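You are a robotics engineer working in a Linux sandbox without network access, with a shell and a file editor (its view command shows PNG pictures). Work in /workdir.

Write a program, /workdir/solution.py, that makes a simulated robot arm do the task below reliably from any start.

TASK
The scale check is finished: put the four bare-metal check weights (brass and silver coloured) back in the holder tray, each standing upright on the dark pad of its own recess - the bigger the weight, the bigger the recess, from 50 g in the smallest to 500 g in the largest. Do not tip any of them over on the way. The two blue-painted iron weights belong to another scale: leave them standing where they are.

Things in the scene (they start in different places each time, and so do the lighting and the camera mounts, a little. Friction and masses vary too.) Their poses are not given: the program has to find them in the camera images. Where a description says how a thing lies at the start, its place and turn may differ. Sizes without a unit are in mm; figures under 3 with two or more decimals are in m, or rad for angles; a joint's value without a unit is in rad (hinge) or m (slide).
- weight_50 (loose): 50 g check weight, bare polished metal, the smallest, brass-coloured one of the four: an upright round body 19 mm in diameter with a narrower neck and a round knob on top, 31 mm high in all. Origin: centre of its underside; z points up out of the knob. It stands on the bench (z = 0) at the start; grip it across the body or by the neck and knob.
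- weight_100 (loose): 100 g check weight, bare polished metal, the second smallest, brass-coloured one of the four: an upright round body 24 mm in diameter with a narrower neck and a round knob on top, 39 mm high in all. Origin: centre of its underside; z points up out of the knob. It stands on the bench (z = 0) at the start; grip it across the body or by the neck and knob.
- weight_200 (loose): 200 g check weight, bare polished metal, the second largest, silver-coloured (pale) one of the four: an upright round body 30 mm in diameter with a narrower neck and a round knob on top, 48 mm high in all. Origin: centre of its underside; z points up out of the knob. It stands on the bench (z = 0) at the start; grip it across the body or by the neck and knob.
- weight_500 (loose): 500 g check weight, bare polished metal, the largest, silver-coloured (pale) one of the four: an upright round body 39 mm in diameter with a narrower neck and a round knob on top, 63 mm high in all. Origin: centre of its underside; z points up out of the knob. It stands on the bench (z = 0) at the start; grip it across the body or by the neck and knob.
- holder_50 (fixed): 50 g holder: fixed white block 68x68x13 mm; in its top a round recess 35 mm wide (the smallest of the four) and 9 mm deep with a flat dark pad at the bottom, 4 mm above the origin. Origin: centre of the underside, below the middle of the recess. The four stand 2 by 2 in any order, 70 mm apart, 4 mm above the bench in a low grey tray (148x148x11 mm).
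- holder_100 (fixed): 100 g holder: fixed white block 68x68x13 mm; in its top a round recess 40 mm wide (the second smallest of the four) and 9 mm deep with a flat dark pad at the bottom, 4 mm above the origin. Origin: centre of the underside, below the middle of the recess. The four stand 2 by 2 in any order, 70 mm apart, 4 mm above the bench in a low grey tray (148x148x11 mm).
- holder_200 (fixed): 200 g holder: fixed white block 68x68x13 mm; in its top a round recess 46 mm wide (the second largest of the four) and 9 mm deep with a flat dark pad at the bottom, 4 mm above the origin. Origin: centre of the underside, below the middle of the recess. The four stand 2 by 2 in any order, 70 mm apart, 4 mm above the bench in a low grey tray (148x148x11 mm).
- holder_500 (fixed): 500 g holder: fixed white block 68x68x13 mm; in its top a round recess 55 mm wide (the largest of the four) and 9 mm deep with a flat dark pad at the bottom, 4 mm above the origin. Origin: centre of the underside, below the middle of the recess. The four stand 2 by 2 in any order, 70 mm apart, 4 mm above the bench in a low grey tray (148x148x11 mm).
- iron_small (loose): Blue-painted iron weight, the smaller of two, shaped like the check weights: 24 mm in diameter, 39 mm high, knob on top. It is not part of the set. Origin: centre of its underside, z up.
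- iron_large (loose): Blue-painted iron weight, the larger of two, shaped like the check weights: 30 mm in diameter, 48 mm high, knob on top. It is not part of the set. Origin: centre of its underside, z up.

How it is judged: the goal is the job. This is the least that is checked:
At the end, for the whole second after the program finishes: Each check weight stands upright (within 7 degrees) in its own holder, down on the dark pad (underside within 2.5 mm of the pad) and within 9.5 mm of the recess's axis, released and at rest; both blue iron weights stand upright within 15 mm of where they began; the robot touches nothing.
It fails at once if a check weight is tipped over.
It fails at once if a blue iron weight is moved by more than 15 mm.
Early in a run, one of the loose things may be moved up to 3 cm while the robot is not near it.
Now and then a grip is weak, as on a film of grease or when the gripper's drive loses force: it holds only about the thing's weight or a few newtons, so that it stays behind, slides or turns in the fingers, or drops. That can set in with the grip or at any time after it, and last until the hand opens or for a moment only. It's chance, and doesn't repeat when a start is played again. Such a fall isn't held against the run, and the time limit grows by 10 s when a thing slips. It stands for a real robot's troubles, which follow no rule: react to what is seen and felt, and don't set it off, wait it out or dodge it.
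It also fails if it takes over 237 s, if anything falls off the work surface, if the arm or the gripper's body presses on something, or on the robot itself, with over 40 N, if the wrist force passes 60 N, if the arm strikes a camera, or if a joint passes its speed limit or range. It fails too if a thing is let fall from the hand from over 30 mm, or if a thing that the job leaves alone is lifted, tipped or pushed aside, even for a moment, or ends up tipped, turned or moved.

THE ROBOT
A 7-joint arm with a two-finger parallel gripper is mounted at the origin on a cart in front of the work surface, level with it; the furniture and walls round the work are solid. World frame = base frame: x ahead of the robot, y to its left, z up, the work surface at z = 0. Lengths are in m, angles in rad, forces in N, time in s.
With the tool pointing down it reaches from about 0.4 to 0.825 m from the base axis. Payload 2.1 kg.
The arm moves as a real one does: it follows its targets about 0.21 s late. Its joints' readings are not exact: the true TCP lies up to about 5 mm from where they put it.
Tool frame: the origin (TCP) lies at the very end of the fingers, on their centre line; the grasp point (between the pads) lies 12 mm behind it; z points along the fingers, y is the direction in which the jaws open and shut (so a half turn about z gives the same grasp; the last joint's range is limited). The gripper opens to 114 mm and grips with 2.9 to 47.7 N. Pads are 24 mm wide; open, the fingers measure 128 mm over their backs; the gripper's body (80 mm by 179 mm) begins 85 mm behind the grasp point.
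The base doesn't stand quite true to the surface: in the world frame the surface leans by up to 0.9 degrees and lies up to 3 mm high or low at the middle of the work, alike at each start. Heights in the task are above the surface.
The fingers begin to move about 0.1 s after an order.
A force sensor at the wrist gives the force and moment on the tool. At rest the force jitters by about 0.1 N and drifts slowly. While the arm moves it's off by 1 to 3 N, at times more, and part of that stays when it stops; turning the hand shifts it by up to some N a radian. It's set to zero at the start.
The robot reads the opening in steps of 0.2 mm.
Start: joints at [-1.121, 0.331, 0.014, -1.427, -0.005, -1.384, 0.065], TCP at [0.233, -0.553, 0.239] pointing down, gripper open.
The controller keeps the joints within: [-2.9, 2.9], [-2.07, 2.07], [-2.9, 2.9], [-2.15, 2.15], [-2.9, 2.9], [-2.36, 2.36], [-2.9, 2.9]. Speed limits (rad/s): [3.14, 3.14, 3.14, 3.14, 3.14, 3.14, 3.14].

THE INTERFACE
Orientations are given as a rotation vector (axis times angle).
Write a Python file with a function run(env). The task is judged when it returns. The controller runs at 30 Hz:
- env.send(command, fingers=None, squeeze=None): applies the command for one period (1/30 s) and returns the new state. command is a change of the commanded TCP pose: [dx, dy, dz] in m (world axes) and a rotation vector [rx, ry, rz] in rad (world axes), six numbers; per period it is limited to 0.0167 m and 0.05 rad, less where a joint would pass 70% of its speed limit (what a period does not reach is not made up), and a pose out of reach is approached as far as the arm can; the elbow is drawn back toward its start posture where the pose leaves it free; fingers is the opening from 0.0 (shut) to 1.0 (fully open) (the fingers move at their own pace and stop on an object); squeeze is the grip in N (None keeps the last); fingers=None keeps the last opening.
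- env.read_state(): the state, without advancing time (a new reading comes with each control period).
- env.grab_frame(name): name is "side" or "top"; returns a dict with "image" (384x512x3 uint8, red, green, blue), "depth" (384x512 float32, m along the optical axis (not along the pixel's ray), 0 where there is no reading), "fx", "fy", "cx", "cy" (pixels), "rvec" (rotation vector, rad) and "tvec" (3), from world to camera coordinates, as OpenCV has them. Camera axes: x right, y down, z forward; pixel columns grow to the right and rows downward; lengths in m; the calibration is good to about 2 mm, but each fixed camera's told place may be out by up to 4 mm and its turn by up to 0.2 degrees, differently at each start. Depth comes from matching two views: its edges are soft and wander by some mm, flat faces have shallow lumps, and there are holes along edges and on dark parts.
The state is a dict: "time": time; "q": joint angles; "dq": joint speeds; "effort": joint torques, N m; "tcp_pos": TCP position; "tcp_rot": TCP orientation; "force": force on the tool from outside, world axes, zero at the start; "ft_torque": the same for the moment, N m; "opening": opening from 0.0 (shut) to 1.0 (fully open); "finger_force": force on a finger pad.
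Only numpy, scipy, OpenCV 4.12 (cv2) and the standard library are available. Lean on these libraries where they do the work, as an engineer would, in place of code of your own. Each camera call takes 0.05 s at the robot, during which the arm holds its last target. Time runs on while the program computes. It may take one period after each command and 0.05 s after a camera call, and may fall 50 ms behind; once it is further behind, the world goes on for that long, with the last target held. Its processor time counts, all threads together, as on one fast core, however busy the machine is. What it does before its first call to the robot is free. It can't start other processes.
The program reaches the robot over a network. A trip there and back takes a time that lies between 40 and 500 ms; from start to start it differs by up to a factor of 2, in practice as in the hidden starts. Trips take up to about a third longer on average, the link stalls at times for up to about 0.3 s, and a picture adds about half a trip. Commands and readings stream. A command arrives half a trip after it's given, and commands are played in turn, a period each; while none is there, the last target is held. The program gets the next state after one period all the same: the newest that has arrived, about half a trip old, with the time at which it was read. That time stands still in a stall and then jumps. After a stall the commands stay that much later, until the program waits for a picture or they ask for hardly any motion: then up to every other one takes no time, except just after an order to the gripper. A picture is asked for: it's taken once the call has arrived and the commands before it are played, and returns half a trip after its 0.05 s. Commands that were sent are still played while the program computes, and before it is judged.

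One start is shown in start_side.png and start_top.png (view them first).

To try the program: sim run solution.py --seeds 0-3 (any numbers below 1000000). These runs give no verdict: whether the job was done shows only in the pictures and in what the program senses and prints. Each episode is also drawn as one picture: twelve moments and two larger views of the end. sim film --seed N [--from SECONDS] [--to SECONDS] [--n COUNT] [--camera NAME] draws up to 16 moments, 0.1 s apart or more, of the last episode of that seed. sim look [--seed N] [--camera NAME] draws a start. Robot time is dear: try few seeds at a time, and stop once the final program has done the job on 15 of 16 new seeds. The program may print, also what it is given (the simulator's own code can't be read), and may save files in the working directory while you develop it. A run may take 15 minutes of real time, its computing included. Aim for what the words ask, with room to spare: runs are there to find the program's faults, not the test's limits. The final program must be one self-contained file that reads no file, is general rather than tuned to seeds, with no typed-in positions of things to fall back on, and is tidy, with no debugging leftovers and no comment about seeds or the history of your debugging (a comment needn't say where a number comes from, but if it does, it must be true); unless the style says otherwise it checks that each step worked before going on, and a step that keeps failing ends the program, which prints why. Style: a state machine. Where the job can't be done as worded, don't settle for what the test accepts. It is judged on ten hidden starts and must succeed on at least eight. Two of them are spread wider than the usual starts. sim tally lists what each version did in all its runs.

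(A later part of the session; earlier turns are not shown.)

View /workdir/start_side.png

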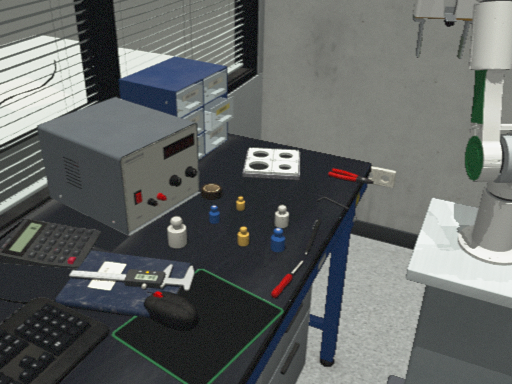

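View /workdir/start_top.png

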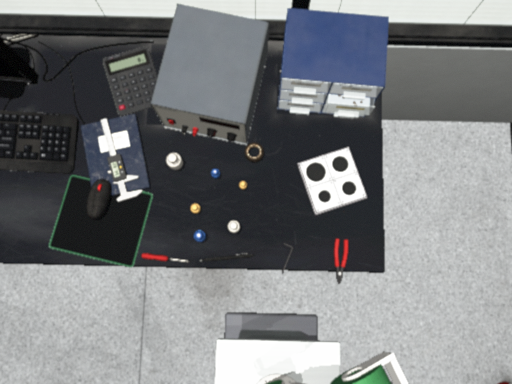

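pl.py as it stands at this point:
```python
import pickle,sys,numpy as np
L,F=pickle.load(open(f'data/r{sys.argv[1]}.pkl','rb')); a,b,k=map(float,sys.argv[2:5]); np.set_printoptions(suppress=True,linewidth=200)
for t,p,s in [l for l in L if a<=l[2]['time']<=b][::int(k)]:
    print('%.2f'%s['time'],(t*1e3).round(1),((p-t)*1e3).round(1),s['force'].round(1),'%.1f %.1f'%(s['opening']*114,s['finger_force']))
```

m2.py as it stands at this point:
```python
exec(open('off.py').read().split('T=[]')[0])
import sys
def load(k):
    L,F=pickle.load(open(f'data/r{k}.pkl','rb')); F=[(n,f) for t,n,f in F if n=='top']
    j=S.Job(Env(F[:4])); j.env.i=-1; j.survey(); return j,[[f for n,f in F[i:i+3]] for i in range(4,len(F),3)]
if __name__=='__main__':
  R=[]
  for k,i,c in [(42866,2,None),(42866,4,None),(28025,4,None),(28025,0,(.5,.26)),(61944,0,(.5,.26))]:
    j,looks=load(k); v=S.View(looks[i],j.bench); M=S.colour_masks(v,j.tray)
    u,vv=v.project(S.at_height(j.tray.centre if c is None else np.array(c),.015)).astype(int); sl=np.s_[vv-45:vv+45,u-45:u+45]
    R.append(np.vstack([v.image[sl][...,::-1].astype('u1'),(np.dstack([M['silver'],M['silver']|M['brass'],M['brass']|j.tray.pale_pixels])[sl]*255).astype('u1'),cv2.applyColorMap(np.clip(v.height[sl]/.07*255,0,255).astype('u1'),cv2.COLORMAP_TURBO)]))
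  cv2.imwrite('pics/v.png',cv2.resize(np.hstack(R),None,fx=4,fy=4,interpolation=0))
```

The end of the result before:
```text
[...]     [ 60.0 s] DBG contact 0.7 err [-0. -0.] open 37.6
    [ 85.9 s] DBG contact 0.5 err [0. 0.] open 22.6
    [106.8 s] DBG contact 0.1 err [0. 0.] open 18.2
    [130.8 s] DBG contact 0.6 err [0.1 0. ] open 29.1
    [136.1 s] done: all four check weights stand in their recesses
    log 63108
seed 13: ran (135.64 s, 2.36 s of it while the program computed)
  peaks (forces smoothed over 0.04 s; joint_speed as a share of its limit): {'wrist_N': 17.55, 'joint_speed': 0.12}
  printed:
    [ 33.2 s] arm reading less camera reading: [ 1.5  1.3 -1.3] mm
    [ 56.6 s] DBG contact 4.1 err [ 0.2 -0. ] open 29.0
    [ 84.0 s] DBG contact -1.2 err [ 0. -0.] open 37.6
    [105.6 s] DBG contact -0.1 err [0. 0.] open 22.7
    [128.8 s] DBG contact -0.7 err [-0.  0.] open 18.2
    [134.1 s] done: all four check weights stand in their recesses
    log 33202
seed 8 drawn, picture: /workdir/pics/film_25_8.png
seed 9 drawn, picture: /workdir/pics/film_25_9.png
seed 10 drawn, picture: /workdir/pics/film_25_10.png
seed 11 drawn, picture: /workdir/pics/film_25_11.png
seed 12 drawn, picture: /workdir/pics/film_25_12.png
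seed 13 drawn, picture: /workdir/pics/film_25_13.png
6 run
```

```bash
cd /workdir; python3 pl.py 33202 54.5 58 3; grep "DBG [0-9]" o.txt | tail -5
cat > inj.py <<'E'

# development only: emulate a failing grip part-way through a carry
_PLAN={'500 g':[('weak',.45)],'200 g':[('open',.5)],'100 g':[('open',.93)],'50 g':[('open',.55)]}
_send=_Log.send
def _inj(s,c,f=None,q=None):
    j=s.job
    if j.held_at is not None and j.path is not None and _PLAN.get(j.weight.name) and j.arm.target[2]>.03:
        i=np.linalg.norm(j.path-j.arm.target,axis=1).argmin()
        kind,at=_PLAN[j.weight.name][0]
        if i>at*(len(j.path)-6):
            _PLAN[j.weight.name].pop(0); j.say(f'INJECT {kind} at {j.arm.target.round(3)}')
            if kind=='weak': q=2.9
            else: f=(j.weight.width+.001)/MAX_OPENING; s.n=5
    if getattr(s,'n',0):
        s.n-=1
        if s.n==0: f=0.
    return _send(s,c,f,q)
_Log.send=_inj
E
cat solution.py tail.py inj.py > devi.py; sim run devi.py --seeds 14-15 | grep -v chord
```

```text
54.51 [ 645.1 -143.9   47.5   42.3] [ 0. -0.  9. -0.] [ 0.4 -0.3 -1.9] 29.0 20.0
54.62 [ 645.1 -143.9   46.    42.3] [-0.  -0.   8.9 -0. ] [ 0.6 -0.6 -1.7] 29.0 20.0
54.67 [ 645.1 -143.9   44.5   42.3] [-0.  -0.   9.4 -0. ] [ 0.6 -0.6 -1.7] 29.0 20.0
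54.77 [ 645.1 -143.9   43.    42.3] [-0.  -0.   9.7 -0. ] [ 0.5 -0.6 -2.3] 29.0 20.0
54.89 [ 645.1 -143.9   41.5   42.3] [-0.  -0.   8.8 -0. ] [ 0.3 -0.8 -2. ] 29.0 20.0
54.98 [ 645.1 -143.9   40.    42.3] [-0.  -0.   9.4 -0. ] [ 0.2 -0.8 -1.8] 29.0 20.0
55.12 [ 645.1 -143.9   38.5   42.3] [-0.  -0.   8.9 -0. ] [ 1.  -0.7 -2. ] 29.0 20.0
55.22 [ 645.1 -143.9   37.    42.3] [-0.  -0.   8.9 -0. ] [ 0.6 -0.9 -2.2] 29.0 20.0
55.30 [ 645.1 -143.9   35.5   42.3] [-0.  -0.   9.2 -0. ] [ 1.  -1.2 -2. ] 29.0 20.0
55.37 [ 645.1 -143.9   34.    42.3] [-0.  -0.   9.2 -0. ] [ 0.7 -1.1 -1.9] 29.0 20.0
55.47 [ 645.1 -143.9   32.5   42.3] [-0.  -0.   9.7 -0. ] [ 0.4 -0.7 -1.9] 29.0 20.0
55.57 [ 645.1 -143.9   31.    42.3] [-0.  -0.   9.7 -0. ] [ 0.7 -0.8 -1.8] 29.0 20.0
55.71 [ 645.1 -143.9   29.5   42.3] [-0.  -0.   9.1 -0. ] [ 0.5 -0.8 -1.7] 29.0 20.0
55.78 [ 645.1 -143.9   28.    42.3] [-0.  -0.   9.4 -0. ] [ 0.6 -0.7 -1.4] 29.0 20.0
55.87 [ 645.1 -143.9   26.5   42.3] [-0.  -0.   9.6 -0. ] [ 0.7 -0.9 -1.5] 29.0 20.0
56.01 [ 645.1 -143.9   25.    42.3] [-0.  -0.   9.7 -0. ] [ 0.9 -0.8 -1.9] 29.0 20.0
56.11 [ 645.1 -143.9   25.    42.3] [-0.  -0.   7.6 -0. ] [ 0.6 -1.1 -1.7] 29.0 20.0
56.22 [ 645.1 -143.9   25.    42.3] [-0.  -0.   6.1 -0. ] [ 1.1 -0.9 -1.7] 29.0 20.0
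56.32 [ 645.1 -143.9   24.3   42.3] [-0.  -0.   5.1 -0. ] [ 0.8 -0.8 -2. ] 29.0 20.0
56.42 [ 645.1 -143.9   23.6   42.3] [-0.  -0.   4.3 -0. ] [ 0.4 -0.7 -1.9] 29.0 20.0
56.51 [ 645.1 -143.9   22.9   42.3] [ 0.2 -0.   4.3 -0.2] [ 0.6 -0.5  1.8] 29.0 20.0
56.61 [ 645.1 -143.9   27.1   42.3] [ 0.2 -0.  -0.  -0.1] [ 0.7 -0.1  3.7] 29.0 20.0
56.70 [ 645.1 -143.9   27.1   42.3] [ 0.2 -0.  -0.1 -0.2] [ 0.7 -0.2  6.4] 29.0 20.0
56.83 [ 645.1 -143.9   27.1   42.3] [ 0.3 -0.  -0.1 -0.2] [-0.3 -0.1  8.7] 29.0 20.0
56.91 [ 645.1 -143.9   27.1   42.3] [ 0.3  0.  -0.2 -0.1] [-0.8 -0.1 10. ] 29.0 20.0
56.98 [ 645.1 -143.9   27.1   42.3] [ 0.3  0.  -0.2 -0.1] [-0.6 -0.1  9.9] 29.0 20.0
57.09 [ 645.1 -143.9   27.1   42.3] [ 0.8  0.1 -1.8 -0.7] [ 1.2 -0.2  0.2] 32.7 0.0
57.22 [ 645.1 -143.9   27.1   42.3] [-0.2 -0.2 -1.8 -1.2] [ 0.7 -1.   0.5] 38.5 0.0
57.30 [ 645.1 -143.9   27.1   42.3] [-0.4 -0.  -1.8 -1.1] [ 0.7 -0.9  0.3] 42.6 0.0
57.42 [ 645.1 -143.9   27.1   42.3] [-0.7  0.1 -1.8 -0.9] [ 0.7 -0.8  0.2] 47.1 0.0
57.51 [ 645.1 -143.9   28.8   42.3] [-0.8  0.1 -3.5 -0.6] [ 0.8 -0.7  0. ] 48.0 0.0
57.59 [ 645.1 -143.9   35.5   42.3] [ -0.8   0.1 -10.2  -0.4] [ 0.8 -0.7 -0. ] 48.0 0.0
57.72 [ 645.1 -143.9   46.7   42.3] [ -0.9   0.1 -21.4  -0.2] [ 0.8 -0.8 -0. ] 48.0 0.0
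57.82 [ 645.1 -143.9   58.7   42.3] [ -0.8   0.1 -33.2  -0. ] [ 0.9 -0.4 -0.1] 48.0 0.0
57.92 [ 645.1 -143.9   70.7   42.3] [ -1.1   0.2 -44.2   0.1] [ 0.6 -1.  -0. ] 48.0 0.0
58.00 [ 645.1 -143.9   82.7   42.3] [ -1.9   0.4 -53.1   0.1] [ 0.2 -0.9 -0.1] 48.0 0.0
    [ 37.3 s] DBG 100 g [546 151] 0.87 | 50 g [531 234] 0.84 | 500 g [599 254] 0.84 | 200 g [443 199] 0.94 | large iron [423  37] 0.94 | small iron [577  76] 0.85
    [ 61.7 s] DBG 100 g [546 151] 0.87 | 50 g [531 234] 0.84 | 500 g [599 254] 0.84 | 200 g [ 0 -2] 0.90 | large iron [423  37] 0.94 | small iron [577  76] 0.85
    [ 88.9 s] DBG 100 g [546 151] 0.87 | 50 g [531 234] 0.84 | 500 g [-3 -1] 0.84 | 200 g [-1 -2] 0.86 | large iron [423  37] 0.94 | small iron [577  76] 0.85
    [111.3 s] DBG 100 g [ 0 -2] 0.78 | 50 g [531 234] 0.84 | 500 g [-2 -2] 0.88 | 200 g [ 0 -2] 0.88 | large iron [423  37] 0.94 | small iron [577  76] 0.85
    [134.1 s] DBG 100 g [ 0 -2] 0.78 | 50 g [-1 -1] 0.76 | 500 g [-2 -1] 0.89 | 200 g [ 0 -2] 0.88 | large iron [423  37] 0.94 | small iron [577  76] 0.85
seed 14: ran (96.36 s, 2.38 s of it while the program computed)
  peaks (forces smoothed over 0.04 s; joint_speed as a share of its limit): {'wrist_N': 15.81, 'joint_speed': 0.12}
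  printed:
    [ 30.4 s] arm reading less camera reading: [ 4.1 -3.   2.9] mm
    [ 34.4 s] DBG 100 g [496 261] 0.84 | 50 g [618 227] 0.84 | 500 g [399 272] 0.95 | 200 g [447 118] 0.88 | large iron [523  77] 0.94 | small iron [563 220] 0.93
    [ 34.8 s] DBG pick 200 g [ 0.447  0.118  0.015 -0.091] room 0.018
    [ 41.6 s] DBG held 29.3 q4 -2.03 ff 20.0
    [ 41.8 s] DBG path z 0.054 0.071 yaw -0.10
    [ 45.3 s] INJECT open at [ 0.424 -0.064  0.054 -0.095]
    [ 46.0 s] the 200 g weight slipped on the way
    [ 46.8 s] DBG contact None err [-111.4   75.3] open 0.5
    [ 46.8 s] the 200 g weight is no longer in the hand
    [ 50.4 s] DBG 100 g [497 261] 0.85 | 50 g [618 227] 0.84 | 500 g [399 272] 0.95 | 200 g [420 -71] 0.96 | large iron [523  77] 0.94 | small iron [563 220] 0.93
    [ 50.8 s] DBG pick 200 g [ 0.42  -0.071  0.015 -0.256] room 0.018
    [ 56.3 s] DBG held 29.3 q4 -2.11 ff 20.0
    [ 56.4 s] DBG path z 0.054 0.071 yaw -0.27
    [ 65.0 s] DBG contact 1.0 err [-0. -0.] open 29.3
    [ 69.8 s] DBG 100 g [496 261] 0.84 | 50 g [618 227] 0.84 | 500 g [399 272] 0.95 | 200 g [1 0] 0.95 | large iron [523  77] 0.94 | small iron [563 220] 0.93
    [ 70.1 s] DBG pick 50 g [ 0.618  0.227  0.012 -0.259] room 0.018
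    [ 77.7 s] DBG held 18.0 q4 -1.52 ff 12.0
    [ 77.9 s] DBG path z 0.037 0.054 yaw -0.29
    [ 82.3 s] INJECT open at [ 0.517  0.     0.037 -0.275]
    [ 83.1 s] the 50 g weight slipped on the way
    [ 84.0 s] DBG contact None err [-15.5 165.8] open 0.5
    [ 84.0 s] the 50 g weight is no longer in the hand
    [ 88.7 s] DBG 100 g [497 261] 0.85 | 500 g [399 272] 0.95 | 200 g [1 0] 0.98 | large iron [523  77] 0.94 | small iron [563 220] 0.93
    [ 88.7 s] look failed: not seen standing: 50 g
    [ 90.2 s] DBG 100 g [497 261] 0.85 | 500 g [399 272] 0.95 | 200 g [1 0] 0.96 | large iron [523  77] 0.94 | small iron [563 220] 0.93
    [ 90.2 s] look failed: not seen standing: 50 g
    [ 91.7 s] DBG 100 g [497 261] 0.85 | 500 g [399 272] 0.95 | 200 g [1 0] 0.96 | large iron [523  77] 0.94 | small iron [563 220] 0.93
    [ 91.7 s] look failed: not seen standing: 50 g
    [ 93.3 s] DBG 100 g [496 261] 0.84 | 500 g [399 272] 0.95 | 200 g [1 0] 0.95 | large iron [523  77] 0.94 | small iron [563 220] 0.93
    [ 93.3 s] look failed: not seen standing: 50 g
    [ 94.9 s] DBG 100 g [497 261] 0.85 | 500 g [399 272] 0.95 | 200 g [0 0] 0.95 | large iron [523  77] 0.94 | small iron [563 220] 0.93
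    [ 94.9 s] look failed: not seen standing: 50 g
    [ 94.9 s] giving up: the job is not done
    log 38073
seed 15: ran (98.32 s, 2.48 s of it while the program computed)
  peaks (forces smoothed over 0.04 s; joint_speed as a share of its limit): {'wrist_N': 17.62, 'joint_speed': 0.21}
  printed:
    [ 31.1 s] arm reading less camera reading: [ 3.2 -0.3  3. ] mm
    [ 35.5 s] DBG 100 g [445 112] 0.86 | 50 g [613 302] 0.76 | 500 g [644 -41] 0.84 | 200 g [474 221] 0.87 | large iron [423 313] 0.82 | small iron [393 226] 0.85
    [ 35.8 s] DBG pick 200 g [0.474 0.221 0.015 0.086] room 0.018
    [ 43.1 s] DBG held 29.1 q4 -1.89 ff 20.0
    [ 43.2 s] DBG path z 0.054 0.071 yaw 0.12
    [ 47.0 s] INJECT open at [0.475 0.031 0.054 0.102]
    [ 47.6 s] the 200 g weight slipped on the way
    [ 48.5 s] DBG contact None err [-112.1  159.8] open 0.5
    [ 48.5 s] the 200 g weight is no longer in the hand
    [ 52.2 s] DBG 100 g [445 112] 0.86 | 50 g [613 302] 0.76 | 500 g [644 -41] 0.84 | 200 g [521   1] 0.66 | large iron [423 313] 0.82 | small iron [393 226] 0.85
    [ 52.5 s] DBG pick 200 g [ 0.521  0.001  0.015 -0.871] room 0.018
    [ 58.5 s] DBG held 29.6 q4 -1.88 ff 18.3
    [ 58.6 s] DBG path z 0.054 0.071 yaw -0.84
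    [ 67.4 s] DBG contact 2.6 err [ 0.5 -1. ] open 29.6
    [ 71.8 s] DBG 100 g [445 112] 0.86 | 50 g [613 302] 0.76 | 500 g [644 -41] 0.84 | 200 g [0 0] 0.81 | large iron [423 313] 0.82 | small iron [393 226] 0.85
    [ 72.1 s] DBG pick 50 g [0.613 0.302 0.012 0.109] room 0.018
    [ 81.2 s] DBG held 18.0 q4 -1.44 ff 12.0
    [ 81.3 s] DBG path z 0.037 0.054 yaw 0.14
    [ 85.5 s] INJECT open at [0.508 0.077 0.037 0.125]
    [ 86.0 s] the 50 g weight slipped on the way
    [ 86.7 s] DBG contact None err [-30.2 192.9] open 0.5
    [ 86.7 s] the 50 g weight is no longer in the hand
    [ 90.9 s] DBG 100 g [445 112] 0.86 | 500 g [644 -41] 0.84 | 200 g [-1  0] 0.83 | large iron [423 313] 0.82 | small iron [393 226] 0.85
    [ 90.9 s] look failed: not seen standing: 50 g
    [ 92.3 s] DBG 100 g [445 112] 0.86 | 500 g [644 -41] 0.84 | 200 g [0 0] 0.83 | large iron [422 312] 0.81 | small iron [393 226] 0.85
    [ 92.3 s] look failed: not seen standing: 50 g
    [ 93.9 s] DBG 100 g [445 112] 0.86 | 500 g [644 -41] 0.84 | 200 g [-1  0] 0.85 | large iron [423 313] 0.82 | small iron [393 226] 0.85
    [ 93.9 s] look failed: not seen standing: 50 g
    [ 95.4 s] DBG 100 g [445 112] 0.86 | 500 g [644 -41] 0.84 | 200 g [-1  0] 0.85 | large iron [423 313] 0.82 | small iron [393 226] 0.85
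    [ 95.4 s] look failed: not seen standing: 50 g
    [ 96.8 s] DBG 100 g [445 112] 0.86 | 500 g [644 -41] 0.84 | 200 g [0 0] 0.83 | large iron [423 313] 0.82 | small iron [393 226] 0.85
    [ 96.8 s] look failed: not seen standing: 50 g
    [ 96.8 s] giving up: the job is not done
    log 76233
seed 14 drawn, picture: /workdir/pics/film_27_14.png
seed 15 drawn, picture: /workdir/pics/film_27_15.png
2 run
```

```bash
cd /workdir; cat > m3.py <<'E'
from m2 import *
R=[]
for k,i in [(38073,3),(76233,1),(76233,3)]:
    j,looks=load(k); v=S.View(looks[i],j.bench)
    u,vv=v.project(np.array([.52,.03,0])).astype(int); sl=np.s_[vv-65:vv+65,u-65:u+65]
    R.append(np.vstack([v.image[sl][...,::-1].astype('u1'),cv2.applyColorMap(np.clip(v.height[sl]/.07*255,0,255).astype('u1'),cv2.COLORMAP_TURBO)]))
cv2.imwrite('pics/v.png',cv2.resize(np.hstack(R),None,fx=4,fy=4,interpolation=0))
E
python3 m3.py; sim film --seed 15 --from 46.8 --to 48.4 --n 16;  python3 pl.py 76233 46.9 48 1;python3 pl.py 76233 85.6 86.4 1
```

View /workdir/pics/v.png

View /workdir/pics/film_27_15.png

```text
picture: /workdir/pics/part_0_15.png
46.92 [482.7  38.9  54.  101.4] [21.4 50.7  0.1 -2.8] [-0.6  0.1 -1.6] 29.1 20.0
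46.96 [480.2  36.2  54.  101.6] [23.8 49.7  0.1 -3. ] [-0.4 -0.6 -1.2] 29.1 20.0
46.99 [477.7  33.5  54.  101.9] [26.  48.7  0.1 -3.2] [-0.8 -0.3 -1.6] 29.1 20.0
47.02 [475.2  30.9  54.  102.2] [28.1 47.7  0.1 -3.4] [-0.4 -0.8 -1.5] 29.1 20.0
47.06 [472.6  28.2  54.  102.5] [30.1 46.7  0.1 -3.6] [-0.2 -0.3 -1.6] 29.1 20.0
47.09 [470.3  25.4  54.  102.7] [31.6 46.   0.1 -3.7] [-0.2 -0.4 -1.4] 29.1 20.0
47.12 [467.9  22.6  54.  103. ] [33.  45.3  0.1 -3.9] [-0.5 -0.7 -1.4] 29.1 20.0
47.16 [465.5  19.8  54.  103.3] [34.1 44.7  0.1 -4. ] [-1.  -0.1 -1.9] 29.1 20.0
47.19 [463.6  16.7  54.  103.6] [34.6 44.5  0.1 -4.1] [-1.1 -0.8 -2.1] 29.1 20.0
47.23 [461.6  13.6  54.  103.9] [34.9 44.4  0.1 -4.2] [-1.  -0.9 -2.4] 29.1 20.0
47.25 [460.   10.3  54.  104.1] [34.7 44.6  0.1 -4.2] [-0.7 -0.6 -2.5] 29.1 20.0
47.25 [458.7   6.9  54.  104.4] [34.5 45.8  0.1 -4.3] [-0.7 -0.6 -2.5] 29.1 20.0
47.27 [457.6   3.4  54.  104.7] [35.6 49.3  0.1 -4.6] [-0.7 -0.8 -1.6] 29.1 20.0
47.31 [457.   -0.2  54.  105. ] [34.6 50.7  0.1 -4.7] [-0.6 -0.  -0.9] 29.1 20.0
47.38 [456.5  -3.8  54.  105.2] [33.  51.4  0.1 -4.7] [ 0.2 -0.5 -0.8] 29.1 20.0
47.42 [456.3  -7.5  54.  105.5] [28.1 48.8  0.2 -4.2] [-0.2 -0.6 -1.2] 29.5 10.1
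47.42 [456.1 -11.1  54.  105.8] [25.9 49.7  0.2 -4.2] [-0.5 -0.7 -1.2] 29.6 4.0
47.46 [456.1 -14.8  54.  106.1] [25.3 52.7  0.2 -4.4] [-1.1 -0.2  1. ] 30.3 0.0
47.49 [456.  -17.9  54.  106.3] [23.  53.1  0.3 -4.2] [-1.1  0.3  0.2] 30.6 0.0
47.54 [456.  -20.5  54.  106.5] [21.  52.9  0.6 -4.1] [-1.1  0.   0.2] 30.9 0.0
47.58 [456.  -22.5  54.  106.7] [17.7 50.7  0.7 -3.8] [-1.  -0.2 -0.2] 29.5 0.0
47.62 [456.  -23.9  54.1 106.8] [15.4 49.3  0.7 -3.7] [-0.5 -0.2  0. ] 25.5 0.0
47.65 [456.  -24.8  54.1 106.8] [12.6 46.5  0.6 -3.4] [-0.5  0.  -0.3] 21.6 0.0
47.67 [456.  -25.1  54.1 106.9] [10.6 43.8  0.5 -3.1] [-0.4  0.2  0.1] 18.5 0.0
47.71 [456.  -25.1  54.1 106.9] [ 9.2 41.5  0.5 -2.9] [-0.8 -0.1  0.3] 14.1 0.0
47.74 [456.  -25.1  54.1 106.9] [ 7.5 38.3  0.4 -2.6] [-1.5 -0.3  0.6] 9.7 0.0
47.79 [456.  -25.1  54.1 106.9] [ 6.1 35.   0.4 -2.4] [-1.1 -0.2  1. ] 3.8 0.0
47.83 [456.  -25.1  54.1 106.9] [ 4.3 29.9  0.3 -2.1] [-1.4 -0.2  0.3] 1.8 0.0
47.84 [456.  -25.1  54.1 106.9] [ 3.4 26.5  0.3 -1.8] [-0.7 -0.2  0.6] 1.3 0.0
47.88 [456.  -25.1  54.1 106.9] [ 3.  24.7  0.2 -1.7] [-1.2 -0.4  0.9] 0.7 0.0
47.91 [456.  -25.1  54.1 106.9] [ 2.4 21.2  0.2 -1.6] [-1.1  0.2  0.1] 0.5 0.0
47.95 [456.  -25.1  54.1 106.9] [ 1.9 17.8  0.1 -1.6] [-1.2  0.1  0.3] 0.5 0.0
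47.98 [456.  -25.1  54.1 106.9] [ 1.4 13.9  0.1 -1.5] [-1.1 -0.   0.2] 0.5 0.0
85.61 [499.4  64.5  37.  125.7] [12.8 47.5  0.1 -1.3] [-0.2 -0.4  0. ] 18.0 12.0
85.64 [497.   61.7  37.  125.9] [15.1 47.6  0.1 -1.3] [-0.9 -0.1  0.2] 18.0 12.0
85.68 [494.6  59.   37.  126.1] [17.5 46.7  0.  -1.3] [-0.7  0.2 -0.3] 18.0 12.0
85.72 [492.1  56.3  37.  126.3] [19.8 44.7  0.  -1.2] [-0.6  0.1 -0.3] 18.0 12.0
85.77 [489.5  53.7  37.  126.5] [22.1 43.7  0.  -1.2] [-0.1  0.3  0.2] 18.0 12.0
85.80 [487.   51.   37.  126.7] [23.9 40.9  0.  -1.2] [-0.1  0.1  0.4] 18.0 12.0
85.86 [484.4  48.4  37.  126.9] [25.7 40.   0.  -1.3] [-0.8  0.2  0.1] 19.3 0.0
85.89 [481.8  45.8  37.  127.1] [26.5 36.5  0.1 -1.2] [-0.7 -0.1  0.3] 19.6 0.0
85.92 [479.6  43.6  37.  127.3] [27.4 35.3  0.1 -1.3] [-0.2 -0.   0.3] 19.8 0.0
85.96 [477.8  41.8  37.  127.5] [27.7 33.9  0.2 -1.5] [-0.5  0.4  1. ] 19.3 0.0
85.98 [476.4  40.4  37.  127.6] [27.4 32.2  0.2 -1.6] [-0.4  0.4  0.3] 17.7 0.0
85.98 [475.4  39.4  37.  127.7] [27.  31.   0.2 -1.6] [-0.4  0.4  0.3] 17.7 0.0
85.98 [474.8  38.7  37.  127.7] [27.6 31.6  0.2 -1.6] [-0.4  0.4  0.3] 17.7 0.0
86.08 [474.5  38.5  37.  127.7] [27.9 31.8  0.2 -1.7] [-0.5  0.5  0.5] 7.5 0.0
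86.10 [474.5  38.5  37.  127.7] [22.  23.9  0.2 -1.3] [-1.5 -0.3  0.4] 4.4 0.0
86.13 [474.5  38.5  37.  127.7] [20.3 21.8  0.2 -1.1] [-1.6 -0.4  0.6] 2.3 0.0
86.19 [474.5  38.5  37.  127.7] [18.  19.   0.2 -1. ] [-1.  -0.  -0.1] 0.7 0.0
86.22 [474.5  38.5  37.  127.7] [13.8 14.4  0.2 -0.8] [-0.7 -0.  -0.3] 0.5 0.0
86.25 [474.5  38.5  37.  127.7] [11.6 11.9  0.3 -0.8] [-1.2 -0.1  0.3] 0.5 0.0
86.28 [474.5  38.5  37.  127.7] [10.1 10.3  0.3 -0.8] [-1.3 -0.5  0.1] 0.5 0.0
86.32 [474.5  38.5  37.  127.7] [ 8.3  8.4  0.2 -0.7] [-1.6  0.3  0.9] 0.5 0.0
86.35 [474.5  38.5  37.  127.7] [ 6.6  6.7  0.2 -0.6] [-0.9  0.2  0.4] 0.5 0.0
86.38 [474.5  38.5  37.  127.7] [ 5.2  5.2  0.2 -0.5] [-0.8 -0.1  0.4] 0.5 0.0
```

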